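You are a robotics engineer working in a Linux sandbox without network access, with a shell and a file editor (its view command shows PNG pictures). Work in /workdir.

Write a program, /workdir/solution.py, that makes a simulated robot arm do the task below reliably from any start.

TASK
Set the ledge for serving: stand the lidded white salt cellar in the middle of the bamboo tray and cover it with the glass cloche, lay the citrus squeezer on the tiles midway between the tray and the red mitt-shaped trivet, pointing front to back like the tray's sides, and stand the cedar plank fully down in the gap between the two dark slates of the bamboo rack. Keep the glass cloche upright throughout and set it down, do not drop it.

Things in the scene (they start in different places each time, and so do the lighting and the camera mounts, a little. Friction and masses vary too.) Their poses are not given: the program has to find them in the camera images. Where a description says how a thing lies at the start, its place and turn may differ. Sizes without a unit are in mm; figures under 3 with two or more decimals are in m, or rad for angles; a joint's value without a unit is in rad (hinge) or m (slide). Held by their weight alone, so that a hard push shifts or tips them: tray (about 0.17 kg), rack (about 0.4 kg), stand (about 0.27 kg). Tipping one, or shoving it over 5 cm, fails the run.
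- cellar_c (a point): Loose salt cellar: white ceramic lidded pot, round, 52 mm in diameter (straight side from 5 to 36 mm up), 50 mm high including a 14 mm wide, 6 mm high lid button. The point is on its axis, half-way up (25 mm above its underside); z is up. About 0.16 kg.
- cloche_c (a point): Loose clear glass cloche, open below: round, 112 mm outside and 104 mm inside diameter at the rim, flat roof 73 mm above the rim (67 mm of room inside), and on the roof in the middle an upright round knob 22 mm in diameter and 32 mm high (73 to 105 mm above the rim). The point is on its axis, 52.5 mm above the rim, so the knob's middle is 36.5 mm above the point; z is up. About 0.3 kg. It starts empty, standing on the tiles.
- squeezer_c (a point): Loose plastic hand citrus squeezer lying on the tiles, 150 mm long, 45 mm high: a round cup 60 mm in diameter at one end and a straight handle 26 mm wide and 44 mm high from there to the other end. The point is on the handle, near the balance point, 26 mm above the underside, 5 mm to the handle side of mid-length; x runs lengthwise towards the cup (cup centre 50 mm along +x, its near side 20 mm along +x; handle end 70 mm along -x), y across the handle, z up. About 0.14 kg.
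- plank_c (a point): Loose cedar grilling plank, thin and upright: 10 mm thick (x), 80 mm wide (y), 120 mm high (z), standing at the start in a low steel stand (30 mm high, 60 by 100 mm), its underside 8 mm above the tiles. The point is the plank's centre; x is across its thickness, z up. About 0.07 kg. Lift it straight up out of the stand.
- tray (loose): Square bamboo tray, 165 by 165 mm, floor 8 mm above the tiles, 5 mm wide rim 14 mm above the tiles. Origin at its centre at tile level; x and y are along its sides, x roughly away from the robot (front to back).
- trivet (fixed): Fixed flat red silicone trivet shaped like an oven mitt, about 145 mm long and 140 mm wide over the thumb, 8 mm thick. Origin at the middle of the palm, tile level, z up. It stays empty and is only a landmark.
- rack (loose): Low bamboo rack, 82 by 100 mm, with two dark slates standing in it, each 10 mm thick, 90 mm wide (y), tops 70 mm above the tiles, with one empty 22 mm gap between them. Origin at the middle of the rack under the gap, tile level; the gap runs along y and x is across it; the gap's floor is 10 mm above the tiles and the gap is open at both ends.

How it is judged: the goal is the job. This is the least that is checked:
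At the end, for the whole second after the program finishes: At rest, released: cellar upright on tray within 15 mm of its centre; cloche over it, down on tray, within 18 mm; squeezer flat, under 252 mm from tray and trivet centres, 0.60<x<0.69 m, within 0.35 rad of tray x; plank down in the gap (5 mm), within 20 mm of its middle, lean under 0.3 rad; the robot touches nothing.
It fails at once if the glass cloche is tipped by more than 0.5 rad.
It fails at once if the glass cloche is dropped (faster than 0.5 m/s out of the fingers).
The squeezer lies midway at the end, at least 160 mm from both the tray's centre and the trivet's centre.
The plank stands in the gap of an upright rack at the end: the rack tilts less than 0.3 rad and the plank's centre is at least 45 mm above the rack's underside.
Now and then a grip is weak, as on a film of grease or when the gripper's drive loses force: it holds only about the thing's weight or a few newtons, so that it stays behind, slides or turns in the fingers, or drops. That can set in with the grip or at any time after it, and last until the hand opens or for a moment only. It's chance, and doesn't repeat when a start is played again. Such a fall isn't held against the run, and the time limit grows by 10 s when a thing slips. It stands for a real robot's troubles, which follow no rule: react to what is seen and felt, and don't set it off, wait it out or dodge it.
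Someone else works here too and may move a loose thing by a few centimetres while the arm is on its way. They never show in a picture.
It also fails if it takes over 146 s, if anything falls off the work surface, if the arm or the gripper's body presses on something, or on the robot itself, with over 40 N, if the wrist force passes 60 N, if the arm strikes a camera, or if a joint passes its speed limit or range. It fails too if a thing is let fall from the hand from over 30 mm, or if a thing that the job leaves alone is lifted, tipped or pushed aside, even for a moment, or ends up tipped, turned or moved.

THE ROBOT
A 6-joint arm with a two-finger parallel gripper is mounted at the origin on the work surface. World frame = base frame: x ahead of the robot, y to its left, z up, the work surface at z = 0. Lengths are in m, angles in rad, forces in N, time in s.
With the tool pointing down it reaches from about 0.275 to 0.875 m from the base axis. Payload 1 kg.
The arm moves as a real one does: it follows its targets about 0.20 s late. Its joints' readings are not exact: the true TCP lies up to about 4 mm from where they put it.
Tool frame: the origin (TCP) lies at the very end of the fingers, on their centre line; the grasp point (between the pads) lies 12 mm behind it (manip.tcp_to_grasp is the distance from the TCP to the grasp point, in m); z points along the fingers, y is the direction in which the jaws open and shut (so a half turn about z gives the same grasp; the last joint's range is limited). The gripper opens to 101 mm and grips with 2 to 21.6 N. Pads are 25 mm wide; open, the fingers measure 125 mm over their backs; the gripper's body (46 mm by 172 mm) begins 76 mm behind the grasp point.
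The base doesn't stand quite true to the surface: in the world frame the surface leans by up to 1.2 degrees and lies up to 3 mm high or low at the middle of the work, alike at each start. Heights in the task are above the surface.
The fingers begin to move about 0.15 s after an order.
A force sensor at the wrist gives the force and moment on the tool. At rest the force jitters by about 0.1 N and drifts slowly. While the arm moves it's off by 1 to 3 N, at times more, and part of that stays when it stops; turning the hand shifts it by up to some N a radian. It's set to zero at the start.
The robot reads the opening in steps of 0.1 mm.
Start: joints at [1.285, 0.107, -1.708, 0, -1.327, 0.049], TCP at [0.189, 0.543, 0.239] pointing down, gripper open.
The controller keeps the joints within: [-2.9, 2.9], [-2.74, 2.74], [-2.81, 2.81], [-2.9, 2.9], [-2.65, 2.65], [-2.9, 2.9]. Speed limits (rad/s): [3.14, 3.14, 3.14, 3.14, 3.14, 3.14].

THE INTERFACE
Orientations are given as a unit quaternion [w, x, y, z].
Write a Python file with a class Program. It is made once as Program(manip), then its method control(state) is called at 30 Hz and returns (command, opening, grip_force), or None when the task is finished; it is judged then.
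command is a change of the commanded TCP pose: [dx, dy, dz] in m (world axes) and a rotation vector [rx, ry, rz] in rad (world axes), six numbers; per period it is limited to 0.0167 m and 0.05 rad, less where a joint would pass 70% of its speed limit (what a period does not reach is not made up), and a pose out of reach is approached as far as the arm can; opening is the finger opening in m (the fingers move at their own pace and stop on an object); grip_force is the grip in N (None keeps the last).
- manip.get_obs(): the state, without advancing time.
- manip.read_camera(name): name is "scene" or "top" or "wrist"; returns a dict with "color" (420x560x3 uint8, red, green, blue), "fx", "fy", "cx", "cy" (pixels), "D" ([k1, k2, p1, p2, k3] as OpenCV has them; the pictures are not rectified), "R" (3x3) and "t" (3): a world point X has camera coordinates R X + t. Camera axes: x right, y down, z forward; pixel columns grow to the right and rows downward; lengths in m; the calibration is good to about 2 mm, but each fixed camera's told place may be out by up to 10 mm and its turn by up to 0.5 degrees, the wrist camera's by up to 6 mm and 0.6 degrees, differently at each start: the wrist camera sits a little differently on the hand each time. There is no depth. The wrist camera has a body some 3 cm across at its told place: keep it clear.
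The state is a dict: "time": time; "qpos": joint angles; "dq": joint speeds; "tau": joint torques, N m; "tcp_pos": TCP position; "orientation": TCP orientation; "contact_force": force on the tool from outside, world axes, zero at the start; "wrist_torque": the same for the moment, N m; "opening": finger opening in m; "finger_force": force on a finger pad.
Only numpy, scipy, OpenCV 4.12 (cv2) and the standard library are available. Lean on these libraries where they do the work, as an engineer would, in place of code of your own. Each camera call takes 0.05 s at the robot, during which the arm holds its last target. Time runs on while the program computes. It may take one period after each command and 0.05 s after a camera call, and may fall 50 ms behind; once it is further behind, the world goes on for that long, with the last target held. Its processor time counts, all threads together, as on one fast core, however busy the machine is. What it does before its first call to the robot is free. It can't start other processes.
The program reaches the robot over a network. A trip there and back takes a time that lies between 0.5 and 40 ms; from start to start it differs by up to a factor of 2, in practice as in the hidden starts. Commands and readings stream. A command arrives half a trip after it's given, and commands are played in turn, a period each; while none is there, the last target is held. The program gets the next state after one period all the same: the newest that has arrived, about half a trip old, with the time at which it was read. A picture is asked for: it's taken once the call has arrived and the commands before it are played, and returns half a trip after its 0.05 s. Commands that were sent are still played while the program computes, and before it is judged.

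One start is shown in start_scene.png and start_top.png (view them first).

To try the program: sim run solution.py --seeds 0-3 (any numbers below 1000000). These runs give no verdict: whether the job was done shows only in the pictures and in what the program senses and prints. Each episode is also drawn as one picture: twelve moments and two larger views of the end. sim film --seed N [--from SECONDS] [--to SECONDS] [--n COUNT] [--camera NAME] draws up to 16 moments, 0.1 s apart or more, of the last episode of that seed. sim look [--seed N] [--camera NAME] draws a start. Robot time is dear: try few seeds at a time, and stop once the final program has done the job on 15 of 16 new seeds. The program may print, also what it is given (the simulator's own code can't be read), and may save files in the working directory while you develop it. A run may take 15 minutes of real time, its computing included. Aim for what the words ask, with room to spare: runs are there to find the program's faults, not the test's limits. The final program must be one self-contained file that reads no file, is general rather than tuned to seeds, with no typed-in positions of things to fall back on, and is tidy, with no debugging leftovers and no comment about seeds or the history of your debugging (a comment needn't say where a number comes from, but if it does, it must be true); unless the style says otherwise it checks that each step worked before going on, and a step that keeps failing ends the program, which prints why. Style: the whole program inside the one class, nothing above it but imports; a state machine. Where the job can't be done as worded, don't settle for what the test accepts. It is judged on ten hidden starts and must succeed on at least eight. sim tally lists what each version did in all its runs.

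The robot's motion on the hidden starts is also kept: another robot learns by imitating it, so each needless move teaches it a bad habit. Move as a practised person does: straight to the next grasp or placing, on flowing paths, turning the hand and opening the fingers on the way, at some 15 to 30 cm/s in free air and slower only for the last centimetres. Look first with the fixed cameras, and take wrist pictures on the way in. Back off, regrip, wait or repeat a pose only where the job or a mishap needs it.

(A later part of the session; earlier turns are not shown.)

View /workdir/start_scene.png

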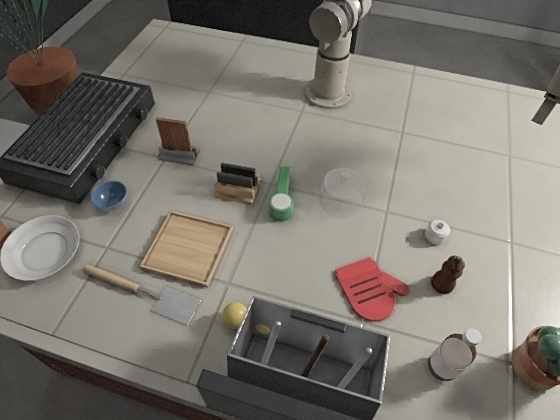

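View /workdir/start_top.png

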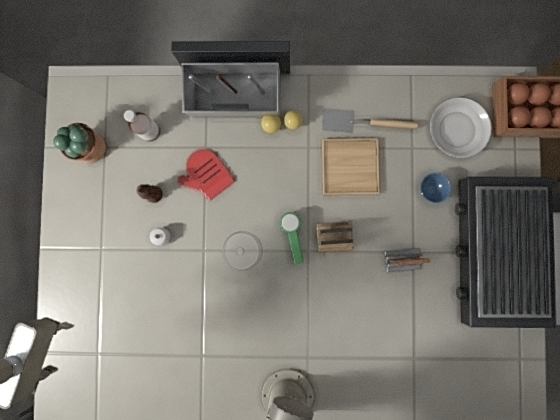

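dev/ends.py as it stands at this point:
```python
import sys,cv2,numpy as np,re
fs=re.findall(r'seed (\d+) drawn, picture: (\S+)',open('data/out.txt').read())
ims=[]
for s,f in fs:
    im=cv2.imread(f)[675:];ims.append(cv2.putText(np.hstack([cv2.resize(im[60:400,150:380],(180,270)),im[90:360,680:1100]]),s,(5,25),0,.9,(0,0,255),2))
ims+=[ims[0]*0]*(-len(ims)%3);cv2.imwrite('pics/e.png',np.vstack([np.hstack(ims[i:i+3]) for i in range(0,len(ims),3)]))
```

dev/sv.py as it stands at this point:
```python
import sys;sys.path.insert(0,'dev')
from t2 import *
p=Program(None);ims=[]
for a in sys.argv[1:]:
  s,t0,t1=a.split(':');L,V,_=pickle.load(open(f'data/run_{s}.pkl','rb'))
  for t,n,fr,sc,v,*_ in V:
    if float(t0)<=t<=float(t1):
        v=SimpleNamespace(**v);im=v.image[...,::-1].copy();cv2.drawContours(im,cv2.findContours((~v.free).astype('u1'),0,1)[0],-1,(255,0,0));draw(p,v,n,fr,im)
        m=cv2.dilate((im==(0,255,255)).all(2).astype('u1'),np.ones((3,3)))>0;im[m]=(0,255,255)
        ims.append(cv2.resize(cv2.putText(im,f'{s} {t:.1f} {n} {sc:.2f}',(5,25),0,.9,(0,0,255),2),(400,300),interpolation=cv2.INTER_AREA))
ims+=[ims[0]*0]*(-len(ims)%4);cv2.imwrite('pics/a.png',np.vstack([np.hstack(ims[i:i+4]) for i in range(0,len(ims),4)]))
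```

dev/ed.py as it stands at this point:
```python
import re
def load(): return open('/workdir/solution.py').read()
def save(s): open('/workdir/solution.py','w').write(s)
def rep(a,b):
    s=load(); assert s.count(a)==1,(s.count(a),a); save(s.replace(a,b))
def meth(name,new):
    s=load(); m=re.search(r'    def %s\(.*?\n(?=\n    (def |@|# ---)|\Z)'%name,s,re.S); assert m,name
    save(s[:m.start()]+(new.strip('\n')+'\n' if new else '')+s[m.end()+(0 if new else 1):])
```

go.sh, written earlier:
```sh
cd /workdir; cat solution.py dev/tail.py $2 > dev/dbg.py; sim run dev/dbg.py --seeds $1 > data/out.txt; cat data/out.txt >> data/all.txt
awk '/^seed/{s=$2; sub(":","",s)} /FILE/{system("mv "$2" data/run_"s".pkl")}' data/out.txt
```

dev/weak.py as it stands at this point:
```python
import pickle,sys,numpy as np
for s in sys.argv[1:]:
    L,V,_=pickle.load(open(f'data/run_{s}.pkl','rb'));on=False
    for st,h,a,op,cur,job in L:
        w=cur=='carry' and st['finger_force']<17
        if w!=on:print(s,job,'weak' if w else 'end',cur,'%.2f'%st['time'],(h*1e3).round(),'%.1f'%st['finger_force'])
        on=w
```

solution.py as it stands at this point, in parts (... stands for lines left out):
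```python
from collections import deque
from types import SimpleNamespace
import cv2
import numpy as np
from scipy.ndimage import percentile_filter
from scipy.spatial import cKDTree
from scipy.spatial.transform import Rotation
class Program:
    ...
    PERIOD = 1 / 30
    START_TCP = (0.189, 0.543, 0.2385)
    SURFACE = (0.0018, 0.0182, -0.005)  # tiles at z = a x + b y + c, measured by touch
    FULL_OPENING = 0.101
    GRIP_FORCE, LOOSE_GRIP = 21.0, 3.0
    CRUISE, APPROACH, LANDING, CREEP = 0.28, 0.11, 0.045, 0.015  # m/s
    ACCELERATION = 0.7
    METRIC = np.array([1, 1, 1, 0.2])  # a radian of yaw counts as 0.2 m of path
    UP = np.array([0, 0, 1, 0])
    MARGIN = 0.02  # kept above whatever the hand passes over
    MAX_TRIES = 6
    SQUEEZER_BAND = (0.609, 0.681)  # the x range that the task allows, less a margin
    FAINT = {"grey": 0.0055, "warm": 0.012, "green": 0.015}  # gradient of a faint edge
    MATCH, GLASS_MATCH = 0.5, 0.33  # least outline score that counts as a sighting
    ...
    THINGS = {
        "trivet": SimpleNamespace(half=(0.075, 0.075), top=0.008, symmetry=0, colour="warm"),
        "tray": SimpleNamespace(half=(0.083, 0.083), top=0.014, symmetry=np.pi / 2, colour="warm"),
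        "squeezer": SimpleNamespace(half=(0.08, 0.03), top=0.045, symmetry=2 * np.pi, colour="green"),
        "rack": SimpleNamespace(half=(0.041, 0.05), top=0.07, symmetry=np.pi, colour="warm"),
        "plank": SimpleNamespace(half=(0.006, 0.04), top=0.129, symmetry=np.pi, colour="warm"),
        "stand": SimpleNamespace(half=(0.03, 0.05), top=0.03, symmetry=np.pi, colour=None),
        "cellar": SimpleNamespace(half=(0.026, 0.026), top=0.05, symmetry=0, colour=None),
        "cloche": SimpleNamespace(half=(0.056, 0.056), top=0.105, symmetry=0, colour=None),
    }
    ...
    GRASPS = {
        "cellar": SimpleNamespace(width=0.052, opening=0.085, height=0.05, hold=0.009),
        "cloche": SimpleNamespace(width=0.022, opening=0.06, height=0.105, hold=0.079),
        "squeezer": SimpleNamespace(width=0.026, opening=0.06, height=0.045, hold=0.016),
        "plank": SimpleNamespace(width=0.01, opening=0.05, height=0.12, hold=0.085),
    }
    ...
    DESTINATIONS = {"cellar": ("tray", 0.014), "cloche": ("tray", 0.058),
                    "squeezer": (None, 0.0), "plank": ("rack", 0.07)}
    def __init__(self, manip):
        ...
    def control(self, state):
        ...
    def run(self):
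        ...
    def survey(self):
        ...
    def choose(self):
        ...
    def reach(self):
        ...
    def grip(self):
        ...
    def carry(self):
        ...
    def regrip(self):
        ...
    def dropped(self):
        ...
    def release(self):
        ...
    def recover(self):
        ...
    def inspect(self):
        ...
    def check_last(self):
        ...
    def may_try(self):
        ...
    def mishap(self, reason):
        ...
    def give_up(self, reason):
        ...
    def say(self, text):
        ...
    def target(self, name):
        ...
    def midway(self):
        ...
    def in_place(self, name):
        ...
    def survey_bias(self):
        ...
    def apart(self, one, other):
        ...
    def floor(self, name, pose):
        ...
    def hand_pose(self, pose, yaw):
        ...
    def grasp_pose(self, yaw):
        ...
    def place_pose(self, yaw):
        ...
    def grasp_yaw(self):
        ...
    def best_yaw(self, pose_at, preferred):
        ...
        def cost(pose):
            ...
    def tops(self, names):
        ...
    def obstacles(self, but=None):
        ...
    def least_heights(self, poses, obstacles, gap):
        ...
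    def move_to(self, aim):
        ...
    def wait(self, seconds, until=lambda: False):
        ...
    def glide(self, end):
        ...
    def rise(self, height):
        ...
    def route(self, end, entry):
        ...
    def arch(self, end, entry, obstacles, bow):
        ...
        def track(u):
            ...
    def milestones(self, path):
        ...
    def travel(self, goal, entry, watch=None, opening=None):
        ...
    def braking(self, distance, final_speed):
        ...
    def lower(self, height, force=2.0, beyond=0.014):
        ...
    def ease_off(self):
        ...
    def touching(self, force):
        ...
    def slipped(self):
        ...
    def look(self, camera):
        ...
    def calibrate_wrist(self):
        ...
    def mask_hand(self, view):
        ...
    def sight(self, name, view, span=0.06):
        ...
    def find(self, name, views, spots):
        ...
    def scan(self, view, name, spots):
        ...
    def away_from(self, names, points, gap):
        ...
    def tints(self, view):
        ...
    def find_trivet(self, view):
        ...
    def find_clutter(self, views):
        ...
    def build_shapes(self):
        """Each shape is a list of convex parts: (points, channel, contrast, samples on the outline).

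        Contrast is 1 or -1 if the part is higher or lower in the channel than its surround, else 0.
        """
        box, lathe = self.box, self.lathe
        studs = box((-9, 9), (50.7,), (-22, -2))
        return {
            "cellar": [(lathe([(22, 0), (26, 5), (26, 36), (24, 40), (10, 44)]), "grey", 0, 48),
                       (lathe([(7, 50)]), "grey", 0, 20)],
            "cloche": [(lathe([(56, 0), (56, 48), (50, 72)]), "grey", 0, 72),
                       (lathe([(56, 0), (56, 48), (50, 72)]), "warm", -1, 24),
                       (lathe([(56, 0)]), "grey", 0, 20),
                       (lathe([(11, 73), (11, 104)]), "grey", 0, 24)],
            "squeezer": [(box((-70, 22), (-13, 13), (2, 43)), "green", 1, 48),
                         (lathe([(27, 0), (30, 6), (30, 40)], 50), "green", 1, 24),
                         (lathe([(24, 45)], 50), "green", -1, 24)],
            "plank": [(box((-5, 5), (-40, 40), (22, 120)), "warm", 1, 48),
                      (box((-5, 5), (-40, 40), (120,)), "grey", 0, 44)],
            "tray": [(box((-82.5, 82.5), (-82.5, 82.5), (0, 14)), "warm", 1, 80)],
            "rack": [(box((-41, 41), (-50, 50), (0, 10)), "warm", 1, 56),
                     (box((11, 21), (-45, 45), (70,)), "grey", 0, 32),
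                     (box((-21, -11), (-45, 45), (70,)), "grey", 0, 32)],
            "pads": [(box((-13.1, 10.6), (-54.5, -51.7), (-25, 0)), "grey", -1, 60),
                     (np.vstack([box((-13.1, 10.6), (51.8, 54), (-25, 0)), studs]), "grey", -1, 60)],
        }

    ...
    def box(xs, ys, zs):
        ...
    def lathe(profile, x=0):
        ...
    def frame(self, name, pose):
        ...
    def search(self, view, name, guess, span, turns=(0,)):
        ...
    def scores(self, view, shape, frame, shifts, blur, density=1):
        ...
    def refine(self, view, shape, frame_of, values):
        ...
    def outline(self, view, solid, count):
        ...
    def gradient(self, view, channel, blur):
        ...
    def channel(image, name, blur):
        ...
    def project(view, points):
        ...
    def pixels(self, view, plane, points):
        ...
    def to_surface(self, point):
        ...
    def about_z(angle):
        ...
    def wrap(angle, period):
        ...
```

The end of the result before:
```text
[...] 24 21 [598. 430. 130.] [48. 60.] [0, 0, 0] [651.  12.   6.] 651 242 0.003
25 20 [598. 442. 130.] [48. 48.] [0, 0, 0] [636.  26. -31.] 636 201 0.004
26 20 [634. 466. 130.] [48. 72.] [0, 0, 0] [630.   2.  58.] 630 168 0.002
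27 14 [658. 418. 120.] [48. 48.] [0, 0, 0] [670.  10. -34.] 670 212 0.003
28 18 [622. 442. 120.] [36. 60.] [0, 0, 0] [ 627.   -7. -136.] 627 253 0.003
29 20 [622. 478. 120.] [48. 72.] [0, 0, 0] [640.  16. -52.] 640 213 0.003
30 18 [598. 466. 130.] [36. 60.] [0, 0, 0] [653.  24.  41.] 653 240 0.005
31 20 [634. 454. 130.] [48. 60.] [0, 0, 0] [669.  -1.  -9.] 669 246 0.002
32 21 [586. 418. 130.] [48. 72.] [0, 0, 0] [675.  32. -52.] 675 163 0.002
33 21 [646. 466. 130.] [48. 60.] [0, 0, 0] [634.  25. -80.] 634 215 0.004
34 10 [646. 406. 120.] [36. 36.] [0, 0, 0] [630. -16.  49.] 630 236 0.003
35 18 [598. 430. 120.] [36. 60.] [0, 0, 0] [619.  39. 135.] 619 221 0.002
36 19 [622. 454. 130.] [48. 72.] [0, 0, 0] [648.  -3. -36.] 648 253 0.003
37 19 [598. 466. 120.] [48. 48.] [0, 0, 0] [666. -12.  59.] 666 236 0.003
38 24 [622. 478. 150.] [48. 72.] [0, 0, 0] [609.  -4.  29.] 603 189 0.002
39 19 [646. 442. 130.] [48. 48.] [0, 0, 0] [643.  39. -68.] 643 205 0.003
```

```bash
cd /workdir; cat > dev/sum.sh <<'E'
grep -v -e ' see ' -e '->' -e FILE -e drawn -e printed data/out.txt | sed 's/peaks (.*limit)//'; grep -e '^seed.*ran' -e 'sc 0.[0-4]' -e 'sc -' data/out.txt | cut -c1-110| grep -B1 see; python3 dev/weak.py $(grep -o '^seed [0-9]*:' data/out.txt | tr -dc '0-9\n'); python3 dev/ends.py
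E
sh dev/go.sh 11-18; sh dev/sum.sh
```

View /workdir/pics/e.png

```text
seed 11: ran (30.83 s, 0.62 s of it while the program computed)
  : {'wrist_N': 6.19, 'joint_speed': 0.41}
     21.7 s: could not reach the squeezer (not where it was put)
     29.3 s: the ledge is set
seed 12: ran (32.63 s, 0.57 s of it while the program computed)
  : {'wrist_N': 4.24, 'joint_speed': 0.42}
     31.1 s: the ledge is set
seed 13: ran (34.18 s, 0.46 s of it while the program computed)
  : {'wrist_N': 6.77, 'joint_speed': 0.36}; upsets: ['cellar was moved 32 mm at 2.6 s']
     32.6 s: the ledge is set
seed 14: ran (31.02 s, 0.89 s of it while the program computed)
  : {'wrist_N': 5.48, 'joint_speed': 0.43}
     29.4 s: the ledge is set
seed 15: ran (30.69 s, 0.55 s of it while the program computed)
  : {'wrist_N': 7.94, 'joint_speed': 0.37}
     29.2 s: the ledge is set
seed 16: ran (30.47 s, 0.64 s of it while the program computed)
  : {'wrist_N': 5.54, 'joint_speed': 0.23}; upsets: ['cellar was moved 20 mm at 1.3 s']
     28.9 s: the ledge is set
seed 17: ran (34.89 s, 0.62 s of it while the program computed)
  : {'wrist_N': 7.59, 'joint_speed': 0.38}
     33.4 s: the ledge is set
seed 18: ran (32.85 s, 0.69 s of it while the program computed)
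  : {'wrist_N': 7.95, 'joint_speed': 0.4}; upsets: ['cellar was moved 35 mm at 2.1 s']
     31.3 s: the ledge is set
8 run
seed 11: ran (30.83 s, 0.62 s of it while the program computed)
     29.3 s:    see squeezer [ 596.6  -41.9 -141.9] d [-13.2  -0.   14.1] sc 0.34 z 97
     29.3 s:    see cloche [590.1 172.4   0.4] d [8.  3.2 0. ] sc 0.40 z 97
seed 12: ran (32.63 s, 0.57 s of it while the program computed)
     31.1 s:    see cloche [ 592.4 -182.8   -0.1] d [-0.3 -1.1 -0. ] sc 0.33 z 182
seed 13: ran (34.18 s, 0.46 s of it while the program computed)
     32.6 s:    see cloche [ 672.2 -245.6   -0.2] d [1.  0.6 0. ] sc 0.48 z 181
     32.6 s:    see cloche [ 670.1 -250.3   -0.2] d [-1.1 -4.   0. ] sc 0.38 z 181
seed 14: ran (31.02 s, 0.89 s of it while the program computed)
     29.4 s:    see cloche [ 670.9 -150.2    0.1] d [ 1.   5.4 -0. ] sc 0.44 z 181
seed 15: ran (30.69 s, 0.55 s of it while the program computed)
      8.8 s:    see cloche [376.2 412.    0. ] d [-2.4 -5.1  0. ] sc 0.49 z 157
     29.2 s:    see cloche [647.  208.5  -0.3] d [1.9 1.4 0. ] sc 0.45 z 181
seed 16: ran (30.47 s, 0.64 s of it while the program computed)
     28.9 s:    see cloche [ 596.  -171.9    0.2] d [1.4 2.5 0. ] sc 0.45 z 181
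     28.9 s:    see cloche [ 583.7 -186.5    0.2] d [-10.9 -12.1   0. ] sc 0.33 z 181
seed 17: ran (34.89 s, 0.62 s of it while the program computed)
seed 18: ran (32.85 s, 0.69 s of it while the program computed)
     10.4 s:    see cloche [ 409.  -363.5    0. ] d [-10.5  -6.6   0. ] sc 0.46 z 155
     31.3 s:    see cloche [ 666.6 -227.3    0.7] d [ 3.3 -1.6 -0. ] sc 0.38 z 181
17 plank weak carry 31.62 [ 392.  365.  143. 1263.] 9.2
17 plank end carry 31.72 [ 392.  365.  132. 1263.] 21.0
```

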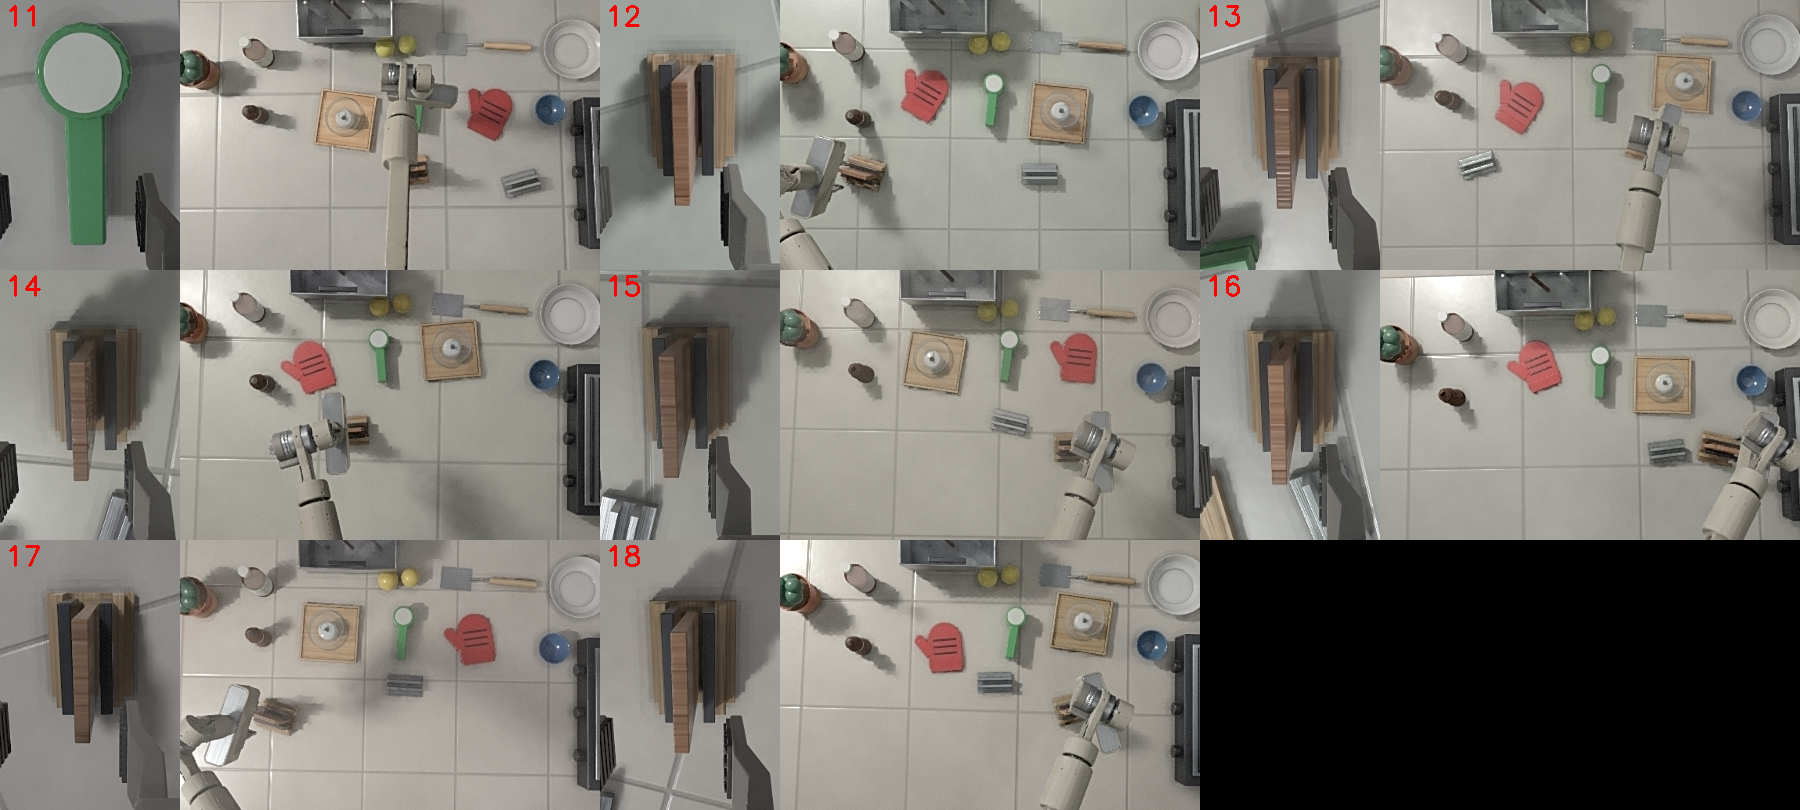

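```bash
cd /workdir; awk '/^seed 11/{p=1}/^seed 12/{p=0}p' data/out.txt | grep -E ' (19|2[0-3])\.[0-9] s:'; grep -A1 'release plank' data/out.txt | grep see;grep 'release' data/out.txt | awk '{print $5,$7,$8,$9,$10}' | sort | paste - - - -; python3 dev/sv.py 11:21:22.8 18:10:10.9 15:8.7:9.2 17:30:33.1
```

View /workdir/pics/a.png

```text
     19.3 s:    see rack [428.  -17.  102.7] d [-0.4 -2.4 -6.1] sc 0.88 z 223
     20.9 s: -> release plank hand [ 429.5  -17.    96.4 1674.5] aim-hand [-1.5 -0.1  0.  -1.1] op 10.0
     21.7 s:    see plank [428.9  -2.8  99.2] d [-0.6 14.1 -3.9] sc 0.64 z 147
     21.7 s: could not reach the squeezer (not where it was put)
     22.4 s:    see plank [430.6 -16.8 101.9] d [  1.7 -13.9   2.7] sc 0.65 z 188
     23.9 s:    see squeezer [ 401.5 -196.8 -214.9] d [ 5.9 -0.6 -2.3] sc 0.80 z 123
     21.7 s:    see plank [428.9  -2.8  99.2] d [-0.6 14.1 -3.9] sc 0.64 z 147
     31.1 s:    see plank [ 413.9  372.7 -287.4] d [-1.1 -4.3  0.5] sc 0.66 z 182
     32.6 s:    see plank [ 483.6 -137.5 -290.9] d [-2.  -6.7 12.1] sc 0.62 z 181
     29.4 s:    see plank [431.3 129.5 106. ] d [ 0.6  0.1 13.1] sc 0.70 z 181
     29.2 s:    see plank [ 396.9 -195.6   35.8] d [0.7 1.5 6.7] sc 0.77 z 181
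     28.9 s:    see plank [ 405.8 -321.  -245. ] d [0.4 1.6 7.7] sc 0.69 z 181
     33.4 s:    see plank [ 394.9  370.9 -302.3] d [2.4 5.  7.6] sc 0.74 z 181
     31.3 s:    see plank [ 411.4 -204.7  283.2] d [-0.2  0.6 10.6] sc 0.74 z 181
cellar [ 579.7 171.1 17.8	cellar [ 592.9 -181.8 17.7	cellar [ 594.3 -172.6 17.8	cellar [ 638.2 221. 17.9
cellar [ 643.5 207.7 17.7	cellar [ 661.6 -226. 17.9	cellar [ 669.6 -155.5 17.8	cellar [ 670. -244.5 17.7
cloche [ 581.3 170.3 87.7	cloche [ 593.1 -182. 87.7	cloche [ 595. -174.1 87.7	cloche [ 643.2 206.7 87.8
cloche [ 663.1 -226. 87.7	cloche [ 670.5 -155.6 87.7	cloche [ 671.4 -245.7 89.3	cloche [640. 220.5 87.9 -45.5]
plank [ 392.6 365.8 99.2	plank [ 396.2 -197.1 96.4	plank [ 405.4 -322.6 95.5	plank [ 411.5 -205.4 96.5
plank [ 415. 377. 96.8	plank [ 429.5 -17. 96.4	plank [ 430.7 129.4 96.5	plank [ 485.6 -130.7 96.5
squeezer [ 610.2 -41.7 16.7	squeezer [ 620.5 12.9 16.8	squeezer [ 621.9 -24.3 16.8	squeezer [ 651.6 -5.8 16.9
squeezer [628.7 10.7 16.8 -54.7]	squeezer [632.3 9.8 16.8 -55.1]	squeezer [640.1 47.7 16.7 99.1]	squeezer [643.2 -2. 16.8 -79.1]
```

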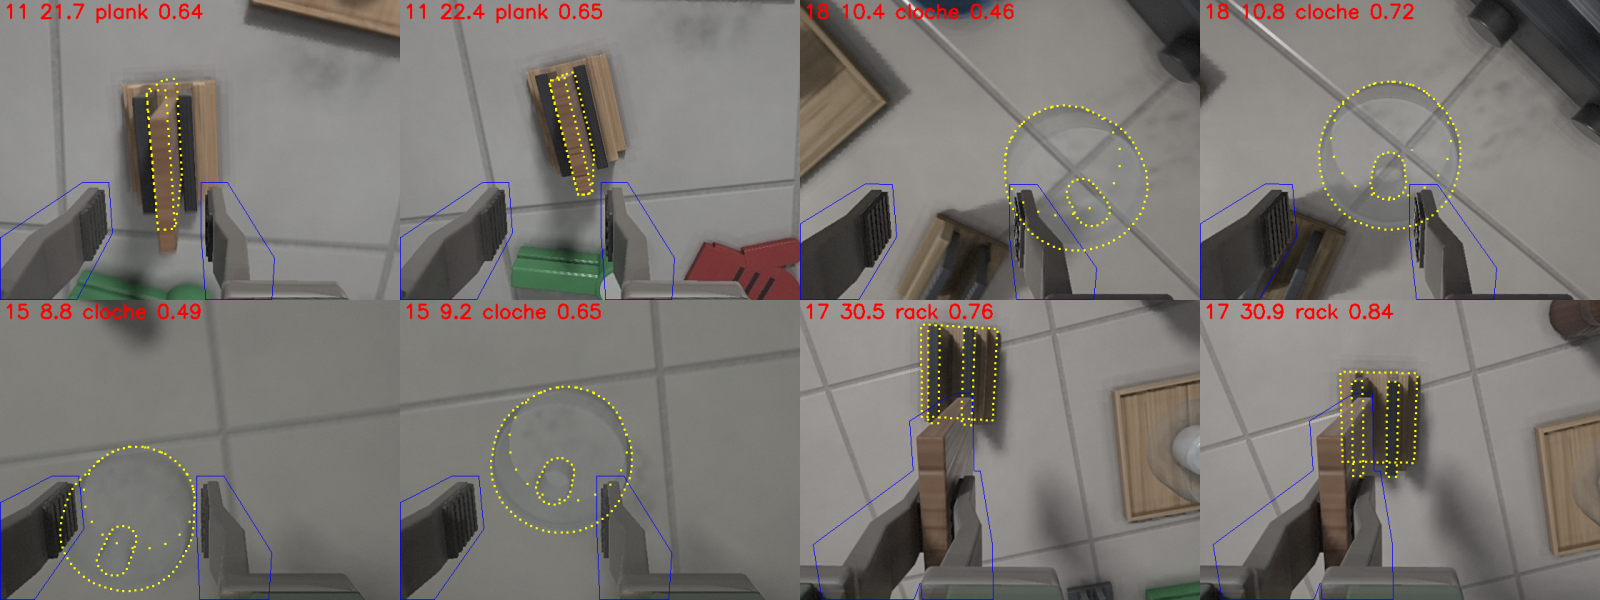

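```bash
cd /workdir; cat > /tmp/e.py <<'E'
import sys;sys.path.insert(0,'dev')
from ed import *
rep('''(120,)), "grey", 0, 44)''','''(120,)), "grey", 0, 36),
                      (box((-4, 4), (-40,), (120,)), "grey", 0, 12),
                      (box((-4, 4), (40,), (120,)), "grey", 0, 12)''')
E
python3 /tmp/e.py; cat > dev/t5.py <<'E'
import pickle,sys,glob;sys.path.insert(0,'.')
from solution import *
np.set_printoptions(precision=1,suppress=True)
p=Program(None)
for s in [*range(2,8),*range(11,19)]:
    o=[]
    for t,n,fr,sc,v,pose,guess in pickle.load(open(f'data/run_{s}.pkl','rb'))[1]:
        if n=='plank':
            v=SimpleNamespace(**v,gradients={});v.free=v.free.astype('f4');q,c=p.search(v,n,guess,.04,np.linspace(-.16,.16,5));o.append(f'{(q-guess)[:2]*1e3} {sc:.2f}>{c:.2f}')
    print(s,*o)
E
python3 dev/t5.py
cat > dev/drop.py <<'E'

_B2=Program
class Program(_B2):
    def control(s,st):
        r=super().control(st)
        if not hasattr(s,'inj'): s.inj={n:np.random.default_rng().uniform(.1,.95) for n in s.GRASPS};s.k=0
        if r is not None and s.cur=='carry' and s.job in s.inj and s.held_width:
            a,b=s.pose[s.job][:2],s.target(s.job)[:2]
            if np.linalg.norm(s.aim[:2]-a)>s.inj[s.job]*np.linalg.norm(b-a): s.say(f'INJECT {s.job} {s.inj.pop(s.job):.2f}');s.k=4;s.w=s.held_width
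        if s.k and r is not None: s.k-=1;r=(r[0],s.w+.004,r[2])
        return r
E
sh dev/go.sh 19-22 dev/drop.py; sh dev/sum.sh
```

View /workdir/pics/e.png

```text
2 [-18.4   4.1] 0.80>0.82 [0.6 0.2] 0.81>0.92 [2.8 5.8] 0.69>0.67
3 [-6.4 10.1] 0.88>0.86 [0.4 1.1] 0.76>0.78 [-0. -0.] 0.85>0.77
4 [ 5.8 -5.9] 0.72>0.77 [0.3 0.5] 0.79>0.82 [ 0.1 -0.1] 0.76>0.75
5 [ 0.4 -1.8] 0.31>0.54 [-0.2 -2.8] 0.89>0.80 [-0.8  0. ] 0.81>0.80
6 [ -5.2 -28.4] 0.33>0.30 [4.2 4.3] 0.90>0.88 [-1.   0.4] 0.85>0.78
7 [1.  3.5] 0.89>0.93 [ 0.  -1.3] 0.84>0.86 [-0.3  0.4] 0.87>0.82
11 [ 7.9 -7.1] 0.85>0.82 [0.2 0.8] 0.78>0.81 [ 0.9 -1.1] 0.64>0.78 [  1.7 -13.9] 0.65>0.68
12 [-2.2 -6.5] 0.78>0.81 [-0.1 -1.3] 0.91>0.88 [-0.2 -1.1] 0.66>0.70
13 [-7.3 -7.5] 0.85>0.86 [-0.7 -0.9] 0.89>0.93 [0.6 1.6] 0.62>0.69
14 [ 5.6 -7.7] 0.69>0.69 [-1.4 -0.8] 0.80>0.71 [0.6 0.9] 0.70>0.65
15 [-2.2 -0.8] 0.68>0.78 [-0.3 -2.2] 0.87>0.88 [0.7 1.8] 0.77>0.81
16 [6.9 7.2] 0.85>0.87 [-0.6 -0.1] 0.84>0.71 [0.3 1.2] 0.69>0.65
17 [ 9.3 -5.7] 0.77>0.85 [-0.4 -0.4] 0.84>0.86 [ 0.6 -0.6] 0.74>0.81
18 [-3.8 -5.5] 0.77>0.81 [-0.5  0.1] 0.85>0.75 [-27.5 -22.6] 0.74>0.26
seed 19: stopped at 66.98 s: the program stopped with an error, or used up its computing time (66.98 s, 1.98 s of it while the program computed)
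  : {'wrist_N': 6.14, 'joint_speed': 0.44}
    Traceback (most recent call last):
      File "/workdir/dev/dbg.py", line 889, in control
        r=super().control(st)
      File "/workdir/dev/dbg.py", line 883, in control
        _pk.dump((s.L,s.V,s.shots if r is None else []),open(s.fn,'wb'))
        ~~~~~~~~^^^^^^^^^^^^^^^^^^^^^^^^^^^^^^^^^^^^^^^^^^^^^^^^^^^^^^^^
    OSError: [Errno 27] File too large
      6.1 s: INJECT cellar 0.67
      6.5 s: the cellar slipped from the fingers
     17.4 s: INJECT cloche 0.53
     17.8 s: the cloche slipped from the fingers
     20.8 s: the fingers missed the cloche
     23.3 s: the fingers missed the cloche
     25.7 s: the fingers missed the cloche
     28.0 s: the fingers missed the cloche
     39.2 s: INJECT squeezer 0.28
     39.6 s: the squeezer slipped from the fingers
     44.9 s: INJECT plank 0.31
     45.3 s: the plank slipped from the fingers
     50.5 s: could not reach the squeezer (unseen)
     54.5 s: could not reach the squeezer (unseen)
     58.5 s: could not reach the squeezer (unseen)
     62.4 s: could not reach the squeezer (unseen)
     66.0 s: could not reach the squeezer (unseen)
     66.8 s: stopping: the squeezer is not in place after 6 tries
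seed 20: stopped at 29.67 s: the program stopped with an error, or used up its computing time (29.67 s, 1.12 s of it while the program computed)
  : {'wrist_N': 2.94, 'joint_speed': 0.39}; upsets: ['cellar was moved 26 mm at 2.2 s']
    Traceback (most recent call last):
      File "/workdir/dev/dbg.py", line 889, in control
        r=super().control(st)
      File "/workdir/dev/dbg.py", line 883, in control
        _pk.dump((s.L,s.V,s.shots if r is None else []),open(s.fn,'wb'))
        ~~~~~~~~^^^^^^^^^^^^^^^^^^^^^^^^^^^^^^^^^^^^^^^^^^^^^^^^^^^^^^^^
    OSError: [Errno 27] File too large
      5.6 s: INJECT cellar 0.14
      6.0 s: the cellar slipped from the fingers
     10.5 s: could not reach the cellar (unseen)
     15.1 s: could not reach the cellar (unseen)
     18.5 s: could not reach the cellar (unseen)
     24.1 s: could not reach the cellar (unseen)
     28.7 s: could not reach the cellar (unseen)
     29.5 s: stopping: the cellar is not in place after 6 tries
seed 21: stopped at 26.85 s: the program stopped with an error, or used up its computing time (26.85 s, 1.11 s of it while the program computed)
  : {'wrist_N': 2.68, 'joint_speed': 0.4}
    Traceback (most recent call last):
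      File "/workdir/dev/dbg.py", line 889, in control
        r=super().control(st)
      File "/workdir/dev/dbg.py", line 883, in control
        _pk.dump((s.L,s.V,s.shots if r is None else []),open(s.fn,'wb'))
        ~~~~~~~~^^^^^^^^^^^^^^^^^^^^^^^^^^^^^^^^^^^^^^^^^^^^^^^^^^^^^^^^
    OSError: [Errno 27] File too large
      6.5 s: INJECT cellar 0.88
      6.9 s: the cellar slipped from the fingers
     11.6 s: could not reach the cellar (unseen)
     15.8 s: could not reach the cellar (unseen)
     19.2 s: could not reach the cellar (unseen)
     22.5 s: could not reach the cellar (unseen)
     25.9 s: could not reach the cellar (unseen)
     26.7 s: stopping: the cellar is not in place after 6 tries
seed 22: stopped at 30.66 s: the program stopped with an error, or used up its computing time (30.66 s, 0.97 s of it while the program computed)
  : {'wrist_N': 7.71, 'joint_speed': 0.32}
    Traceback (most recent call last):
      File "/workdir/dev/dbg.py", line 889, in control
        r=super().control(st)
      File "/workdir/dev/dbg.py", line 883, in control
        _pk.dump((s.L,s.V,s.shots if r is None else []),open(s.fn,'wb'))
        ~~~~~~~~^^^^^^^^^^^^^^^^^^^^^^^^^^^^^^^^^^^^^^^^^^^^^^^^^^^^^^^^
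    OSError: [Errno 27] File too large
      6.4 s: INJECT cellar 0.11
      6.8 s: the cellar slipped from the fingers
     11.9 s: could not reach the cellar (unseen)
     16.1 s: the fingers missed the cellar
     20.1 s: could not reach the cellar (unseen)
     25.3 s: could not reach the cellar (unseen)
     29.7 s: could not reach the cellar (unseen)
     30.5 s: stopping: the cellar is not in place after 6 tries
4 run
     18.7 s:    see cloche [ 472.5 -284.7    0.3] d [-68.8 -37.    0. ] sc 0.34 z 228
     19.7 s:    see cloche [ 476.2 -284.     0.3] d [3.7 0.7 0. ] sc 0.39 z 188
     20.1 s:    see cloche [ 473.9 -285.5    0.3] d [-2.3 -1.5  0. ] sc 0.34 z 157
     21.8 s:    see cloche [ 479.3 -290.9    0.3] d [ 5.4 -5.4  0. ] sc 0.32 z 163
     21.8 s:    see cloche [ 477.6 -289.     0. ] d [5.9 2.6 0. ] sc 0.41 z 163
     22.6 s:    see cloche [ 476.  -291.2    0. ] d [-1.6 -2.2  0. ] sc 0.37 z 156
     24.2 s:    see cloche [ 476.8 -295.7    0. ] d [ 0.8 -4.6  0. ] sc 0.30 z 163
     24.2 s:    see cloche [ 478.7 -292.6    0. ] d [5.4 4.4 0. ] sc 0.40 z 163
     25.0 s:    see cloche [ 478.5 -293.     0. ] d [-0.2 -0.4  0. ] sc 0.39 z 157
     26.7 s:    see cloche [ 476.2 -299.7    0. ] d [-2.3 -6.7  0. ] sc 0.36 z 163
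     26.7 s:    see cloche [ 479.9 -301.4    0. ] d [ 3.7 -1.7  0. ] sc 0.33 z 163
     27.2 s:    see cloche [ 479.3 -297.1    0. ] d [3.1 2.5 0. ] sc 0.42 z 149
     40.4 s:    see squeezer [527.5 232.7 404.3] d [ 59.5  48.7 259.7] sc 0.29 z 195
     48.2 s:    see squeezer [  466.5   212.7 -2832.9] d [  -9.3    2.4 -120.6] sc 0.24 z 130
     48.6 s:    see squeezer [  494.8   206.  -2868.7] d [  19.    -4.2 -156.4] sc 0.25 z 88
     49.1 s:    see squeezer [  470.4   199.5 -2877.1] d [  -5.3  -10.8 -164.8] sc 0.28 z 66
     49.5 s:    see squeezer [  470.4   199.4 -2877.4] d [  -5.4  -10.8 -165.1] sc 0.28 z 65
     49.9 s:    see squeezer [  470.4   199.5 -2877.8] d [  -5.4  -10.7 -165.5] sc 0.29 z 65
     50.3 s:    see squeezer [  470.4   199.5 -2878.2] d [  -5.4  -10.7 -165.9] sc 0.28 z 65
     51.3 s:    see squeezer [  495.6   206.3 -2876.5] d [  19.8   -3.9 -164.2] sc 0.24 z 104
     52.1 s:    see squeezer [  482.2   202.4 -2868.7] d [-26.4 -32.7 177.6] sc 0.30 z 107
     52.5 s:    see squeezer [  469.3   214.2 -2842.8] d [-39.3 -20.9 203.4] sc 0.37 z 89
     53.0 s:    see squeezer [  518.9   212.8 -2848. ] d [ 10.2 -22.4 198.2] sc 0.44 z 66
     53.4 s:    see squeezer [  482.4   201.2 -2829.5] d [-26.3 -34.  216.7] sc 0.37 z 65
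     53.8 s:    see squeezer [  482.1   201.1 -2828.6] d [-26.5 -34.  217.6] sc 0.36 z 65
     54.2 s:    see squeezer [  518.8   212.8 -2848.8] d [ 10.2 -22.4 197.5] sc 0.41 z 65
     55.3 s:    see squeezer [  519.7   213.1 -2861. ] d [ 11.  -22.  185.3] sc 0.41 z 104
     56.2 s:    see squeezer [  513.2   210.7 -2855.2] d [ 52.8   1.3 -59.8] sc 0.36 z 107
     56.6 s:    see squeezer [  469.8   198.  -2858.6] d [  9.5 -11.5 -63.2] sc 0.32 z 88
     57.1 s:    see squeezer [  493.6   205.4 -2878.6] d [ 33.3  -4.1 -83.2] sc 0.28 z 66
     57.5 s:    see squeezer [  512.5   210.5 -2876.7] d [ 52.2   1.  -81.3] sc 0.31 z 65
     57.9 s:    see squeezer [  507.2   208.8 -2873.6] d [ 46.8  -0.7 -78.2] sc 0.35 z 65
     58.3 s:    see squeezer [  505.5   208.5 -2883. ] d [ 45.2  -1.  -87.6] sc 0.31 z 65
     59.3 s:    see squeezer [  469.2   197.9 -2862.3] d [  8.9 -11.5 -66.9] sc 0.34 z 104
     60.0 s:    see squeezer [  475.5   200.3 -2870.4] d [-36.1 -23.7 -40.9] sc 0.28 z 105
     60.5 s:    see squeezer [  478.4   201.5 -2865.9] d [-33.3 -22.6 -36.4] sc 0.33 z 88
     61.0 s:    see squeezer [  477.6   201.3 -2862.6] d [-34.1 -22.8 -33.1] sc 0.40 z 66
     61.4 s:    see squeezer [  477.7   201.2 -2860.3] d [-34.  -22.9 -30.8] sc 0.40 z 65
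     61.8 s:    see squeezer [  477.6   201.2 -2862.2] d [-34.1 -22.9 -32.7] sc 0.40 z 65
     62.1 s:    see squeezer [  477.6   201.2 -2861.1] d [-34.1 -22.9 -31.7] sc 0.41 z 65
     63.2 s:    see squeezer [  476.6   200.8 -2859.4] d [-35.1 -23.3 -29.9] sc 0.36 z 104
     63.6 s:    see squeezer [513.8 228.4 292. ] d [29.4 13.4 69. ] sc 0.25 z 105
     64.1 s:    see squeezer [531.1 216.1 259.6] d [46.7  1.2 36.6] sc 0.21 z 86
     64.6 s:    see squeezer [516.8 211.6 245. ] d [32.3 -3.4 22. ] sc 0.31 z 66
     65.0 s:    see squeezer [514.7 211.4 252. ] d [30.3 -3.5 29. ] sc 0.26 z 65
     65.4 s:    see squeezer [516.9 210.9 234.3] d [32.5 -4.  11.3] sc 0.27 z 65
     65.8 s:    see squeezer [516.8 211.4 243. ] d [32.4 -3.5 19.9] sc 0.30 z 65
     66.8 s:    see squeezer [562.3 222.1 216.7] d [77.9  7.2 -6.3] sc 0.30 z 104
      6.9 s:    see cellar [443.1 102.    1.1] d [-53.8 -27.5   0. ] sc 0.37 z 152
      8.1 s:    see cellar [ 555.6 -141.9    0. ] d [-10.5 -42.7   0. ] sc 0.24 z 125
      8.6 s:    see cellar [ 556.2 -144.4    0. ] d [ -9.9 -45.2   0. ] sc 0.13 z 93
      9.1 s:    see cellar [ 566.  -159.8    0. ] d [ -0.1 -60.6   0. ] sc 0.24 z 71
      9.4 s:    see cellar [ 553.2 -156.8    0. ] d [-12.9 -57.6   0. ] sc 0.24 z 70
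      9.8 s:    see cellar [ 565.5 -160.     0. ] d [ -0.7 -60.9   0. ] sc 0.26 z 70
     10.2 s:    see cellar [ 565.6 -159.7    0. ] d [ -0.5 -60.6   0. ] sc 0.25 z 70
     11.3 s:    see cellar [ 499.6 -141.     0. ] d [-66.5 -41.8   0. ] sc 0.24 z 109
     12.7 s:    see cellar [436.3 109.9   0. ] d [-5.4  3.   0. ] sc 0.42 z 115
     13.1 s:    see cellar [443.7  81.7   0. ] d [  2.  -25.2   0. ] sc 0.38 z 94
     13.6 s:    see cellar [439.9 114.    0. ] d [-1.8  7.1  0. ] sc 0.36 z 71
     14.0 s:    see cellar [439.8 114.    0. ] d [-1.9  7.1  0. ] sc 0.38 z 70
     14.4 s:    see cellar [440. 114.   0.] d [-1.7  7.1  0. ] sc 0.38 z 70
     14.8 s:    see cellar [439.8 114.1   0. ] d [-1.9  7.2  0. ] sc 0.36 z 70
     15.9 s:    see cellar [446.2  81.4   0. ] d [  4.5 -25.5   0. ] sc 0.42 z 109
     15.9 s:    see cellar [444.9  81.    0. ] d [ -0.9 -35.3   0. ] sc 0.47 z 109
     16.6 s:    see cellar [445.6  81.8   0. ] d [ -0.2 -34.5   0. ] sc 0.38 z 94
     17.1 s:    see cellar [440.4 113.7   0. ] d [-5.4 -2.6  0. ] sc 0.39 z 71
     17.5 s:    see cellar [440.2 113.5   0. ] d [-5.6 -2.8  0. ] sc 0.41 z 70
     17.9 s:    see cellar [440.2 113.5   0. ] d [-5.6 -2.7  0. ] sc 0.41 z 70
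     18.2 s:    see cellar [440.3 113.4   0. ] d [-5.5 -2.9  0. ] sc 0.40 z 70
     19.3 s:    see cellar [446.   81.4   0. ] d [  0.1 -34.9   0. ] sc 0.36 z 109
     21.7 s:    see cellar [ 492.8 -347.1    0. ] d [-14.7   8.7   0. ] sc 0.18 z 138
     22.1 s:    see cellar [ 486.5 -400.2    0. ] d [-21.  -44.3   0. ] sc 0.33 z 93
     22.6 s:    see cellar [ 491.9 -399.     0. ] d [-15.6 -43.2   0. ] sc 0.29 z 71
     23.0 s:    see cellar [ 492.1 -400.4    0. ] d [-15.3 -44.5   0. ] sc 0.31 z 70
     23.4 s:    see cellar [ 491.9 -398.4    0. ] d [-15.6 -42.5   0. ] sc 0.25 z 70
     23.8 s:    see cellar [ 491.9 -399.1    0. ] d [-15.5 -43.2   0. ] sc 0.30 z 70
     24.8 s:    see cellar [ 490.2 -399.7    0. ] d [-17.3 -43.9   0. ] sc 0.25 z 109
     26.3 s:    see cellar [ 585.4 -406.8    0. ] d [-9. 23.  0.] sc 0.33 z 170
     26.8 s:    see cellar [ 609.8 -428.2    0. ] d [15.3  1.6  0. ] sc 0.27 z 98
     27.2 s:    see cellar [ 610.3 -427.8    0. ] d [15.8  2.   0. ] sc 0.31 z 71
     27.6 s:    see cellar [ 610.1 -427.9    0. ] d [15.6  1.9  0. ] sc 0.34 z 70
     28.1 s:    see cellar [ 609.6 -428.1    0. ] d [15.1  1.7  0. ] sc 0.30 z 70
     28.4 s:    see cellar [ 610.2 -427.9    0. ] d [15.7  2.   0. ] sc 0.31 z 70
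     29.5 s:    see cellar [ 610.2 -421.8    0. ] d [15.7  8.1  0. ] sc 0.26 z 108
      8.2 s:    see cellar [680.  297.2   0.8] d [55.5 44.5  0. ] sc 0.34 z 108
      9.3 s:    see cellar [584.6 146.5   0. ] d [-56.9  16.5   0. ] sc 0.20 z 114
      9.7 s:    see cellar [622.2 184.1   0. ] d [-19.3  54.1   0. ] sc 0.23 z 94
     10.2 s:    see cellar [631.3 182.2   0. ] d [-10.2  52.3   0. ] sc 0.27 z 71
     10.6 s:    see cellar [631.1 182.3   0. ] d [-10.4  52.3   0. ] sc 0.26 z 70
     11.0 s:    see cellar [621.1 179.3   0. ] d [-20.4  49.3   0. ] sc 0.03 z 70
     11.4 s:    see cellar [631.6 182.    0. ] d [-10.  52.   0.] sc 0.24 z 70
     12.4 s:    see cellar [606.3 198.5   0. ] d [-35.2  68.5   0. ] sc 0.40 z 108
     13.4 s:    see cellar [667.2 299.6   0. ] d [-12.5   9.1   0. ] sc 0.29 z 116
     13.8 s:    see cellar [676.8 307.7   0. ] d [-2.9 17.3  0. ] sc 0.30 z 97
     14.3 s:    see cellar [674.6 300.8   0. ] d [-5.1 10.3  0. ] sc 0.46 z 79
     14.7 s:    see cellar [675.  300.2   0. ] d [-4.7  9.7  0. ] sc 0.39 z 78
     15.1 s:    see cellar [674.9 300.5   0. ] d [-4.8 10.   0. ] sc 0.35 z 78
     15.5 s:    see cellar [675.  300.2   0. ] d [-4.6  9.8  0. ] sc 0.40 z 78
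     16.5 s:    see cellar [667.2 290.7   0. ] d [-12.5   0.2   0. ] sc 0.37 z 108
     16.5 s:    see cellar [676.7 353.5   0. ] d [-5.5 47.6  0. ] sc 0.24 z 108
     17.2 s:    see cellar [674.9 298.8   0. ] d [-7.3 -7.   0. ] sc 0.42 z 98
     17.7 s:    see cellar [677.  361.5   0. ] d [-5.2 55.7  0. ] sc 0.21 z 79
     18.1 s:    see cellar [675.3 306.    0. ] d [-6.9  0.2  0. ] sc 0.40 z 78
     18.5 s:    see cellar [675.4 306.    0. ] d [-6.8  0.1  0. ] sc 0.43 z 78
     18.9 s:    see cellar [675.4 306.    0. ] d [-6.8  0.1  0. ] sc 0.44 z 78
     19.9 s:    see cellar [672.  298.1   0. ] d [-10.2  -7.7   0. ] sc 0.35 z 108
     19.9 s:    see cellar [672.2 298.6   0. ] d [-12.1  -6.2   0. ] sc 0.42 z 108
     20.5 s:    see cellar [674.8 299.7   0. ] d [-9.5 -5.   0. ] sc 0.45 z 103
     21.0 s:    see cellar [675.2 305.5   0. ] d [-9.1  0.7  0. ] sc 0.45 z 79
     21.4 s:    see cellar [680.  303.4   0. ] d [-4.3 -1.4  0. ] sc 0.30 z 78
     21.8 s:    see cellar [680.  303.3   0. ] d [-4.3 -1.5  0. ] sc 0.32 z 78
     22.2 s:    see cellar [675.4 306.    0. ] d [-8.9  1.3  0. ] sc 0.42 z 78
     23.2 s:    see cellar [671.2 298.1   0. ] d [-13.1  -6.7   0. ] sc 0.35 z 108
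     23.2 s:    see cellar [670.9 298.2   0. ] d [-17.   -8.4   0. ] sc 0.31 z 108
     24.0 s:    see cellar [671.5 304.6   0. ] d [-16.5  -2.    0. ] sc 0.29 z 94
     24.4 s:    see cellar [675.5 359.3   0. ] d [-12.4  52.7   0. ] sc 0.23 z 71
     24.8 s:    see cellar [675.6 359.6   0. ] d [-12.3  52.9   0. ] sc 0.26 z 70
     25.2 s:    see cellar [675.6 359.7   0. ] d [-12.3  53.1   0. ] sc 0.27 z 70
     25.6 s:    see cellar [675.6 359.9   0. ] d [-12.3  53.3   0. ] sc 0.28 z 70
     26.7 s:    see cellar [671.5 298.5   0. ] d [-16.4  -8.1   0. ] sc 0.31 z 108
      7.6 s:    see cellar [ 467.1 -305.2   -0.9] d [-67.2   1.4   0. ] sc 0.30 z 120
      9.6 s:    see cellar [803.5 -13.    0. ] d [-26.1  30.7   0. ] sc 0.36 z 142
     10.0 s:    see cellar [801.2 -11.5  -0. ] d [-28.5  32.2  -0. ] sc 0.36 z 95
     10.5 s:    see cellar [801.3 -11.7   0. ] d [-28.4  32.    0. ] sc 0.40 z 71
     10.9 s:    see cellar [801.3 -11.7   0. ] d [-28.4  32.    0. ] sc 0.38 z 70
     11.3 s:    see cellar [801.3 -11.7   0. ] d [-28.4  32.    0. ] sc 0.39 z 70
     11.7 s:    see cellar [801.3 -11.7  -0. ] d [-28.4  32.   -0. ] sc 0.40 z 70
     12.7 s:    see cellar [801.9 -11.8  -0. ] d [-27.8  31.9  -0. ] sc 0.44 z 108
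     17.4 s:    see cellar [ 627.2 -334.9    0. ] d [-0.4  1.7  0. ] sc 0.40 z 107
     17.4 s:    see cellar [ 626.6 -334.7    0. ] d [ -7.4 -12.9   0. ] sc 0.48 z 107
     18.1 s:    see cellar [ 627.4 -335.3    0. ] d [ -6.6 -13.5   0. ] sc 0.39 z 93
     18.6 s:    see cellar [ 628.1 -337.6    0. ] d [ -5.9 -15.8   0. ] sc 0.36 z 71
     19.0 s:    see cellar [ 627.5 -336.8    0. ] d [ -6.4 -15.    0. ] sc 0.41 z 70
     19.4 s:    see cellar [ 627.3 -336.6    0. ] d [ -6.7 -14.7   0. ] sc 0.41 z 70
     19.8 s:    see cellar [ 583.4 -302.3    0. ] d [-50.5  19.5   0. ] sc 0.39 z 70
     20.9 s:    see cellar [ 628.5 -337.9    0. ] d [ -5.4 -16.1   0. ] sc 0.33 z 108
     23.0 s:    see cellar [ 567.9 -491.5    0. ] d [25.1 22.1  0. ] sc 0.29 z 169
     23.4 s:    see cellar [ 562.5 -540.6    0. ] d [ 19.7 -27.1   0. ] sc 0.24 z 96
     23.9 s:    see cellar [ 549.4 -570.     0. ] d [  6.6 -56.5   0. ] sc 0.26 z 77
     24.3 s:    see cellar [ 549.7 -570.1    0. ] d [  6.9 -56.5   0. ] sc 0.17 z 77
     24.7 s:    see cellar [ 549.4 -570.1    0. ] d [  6.5 -56.5   0. ] sc 0.23 z 77
     25.1 s:    see cellar [ 548.1 -570.6    0. ] d [  5.3 -57.    0. ] sc 0.20 z 77
     26.1 s:    see cellar [ 573.  -538.8    0. ] d [ 30.2 -25.2   0. ] sc 0.34 z 108
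     27.4 s:    see cellar [ 573.1 -534.4    0. ] d [10.7 -2.5  0. ] sc 0.24 z 160
     27.8 s:    see cellar [ 556.3 -586.7    0. ] d [ -6.1 -54.8   0. ] sc 0.30 z 94
     28.3 s:    see cellar [ 550.1 -584.9    0. ] d [-12.4 -53.    0. ] sc 0.33 z 77
     28.7 s:    see cellar [ 554.2 -585.1    0. ] d [ -8.2 -53.1   0. ] sc 0.33 z 77
     29.1 s:    see cellar [ 554.4 -585.1    0. ] d [ -8.1 -53.2   0. ] sc 0.35 z 77
     29.5 s:    see cellar [ 554.3 -585.1    0. ] d [ -8.1 -53.2   0. ] sc 0.35 z 77
     30.5 s:    see cellar [ 559.9 -592.7    0. ] d [ -2.5 -60.8   0. ] sc 0.28 z 108
Traceback (most recent call last):
  File "/workdir/dev/weak.py", line 3, in <module>
    L,V,_=pickle.load(open(f'data/run_{s}.pkl','rb'));on=False
          ~~~~~~~~~~~^^^^^^^^^^^^^^^^^^^^^^^^^^^^^^^^
_pickle.UnpicklingError: pickle data was truncated
```

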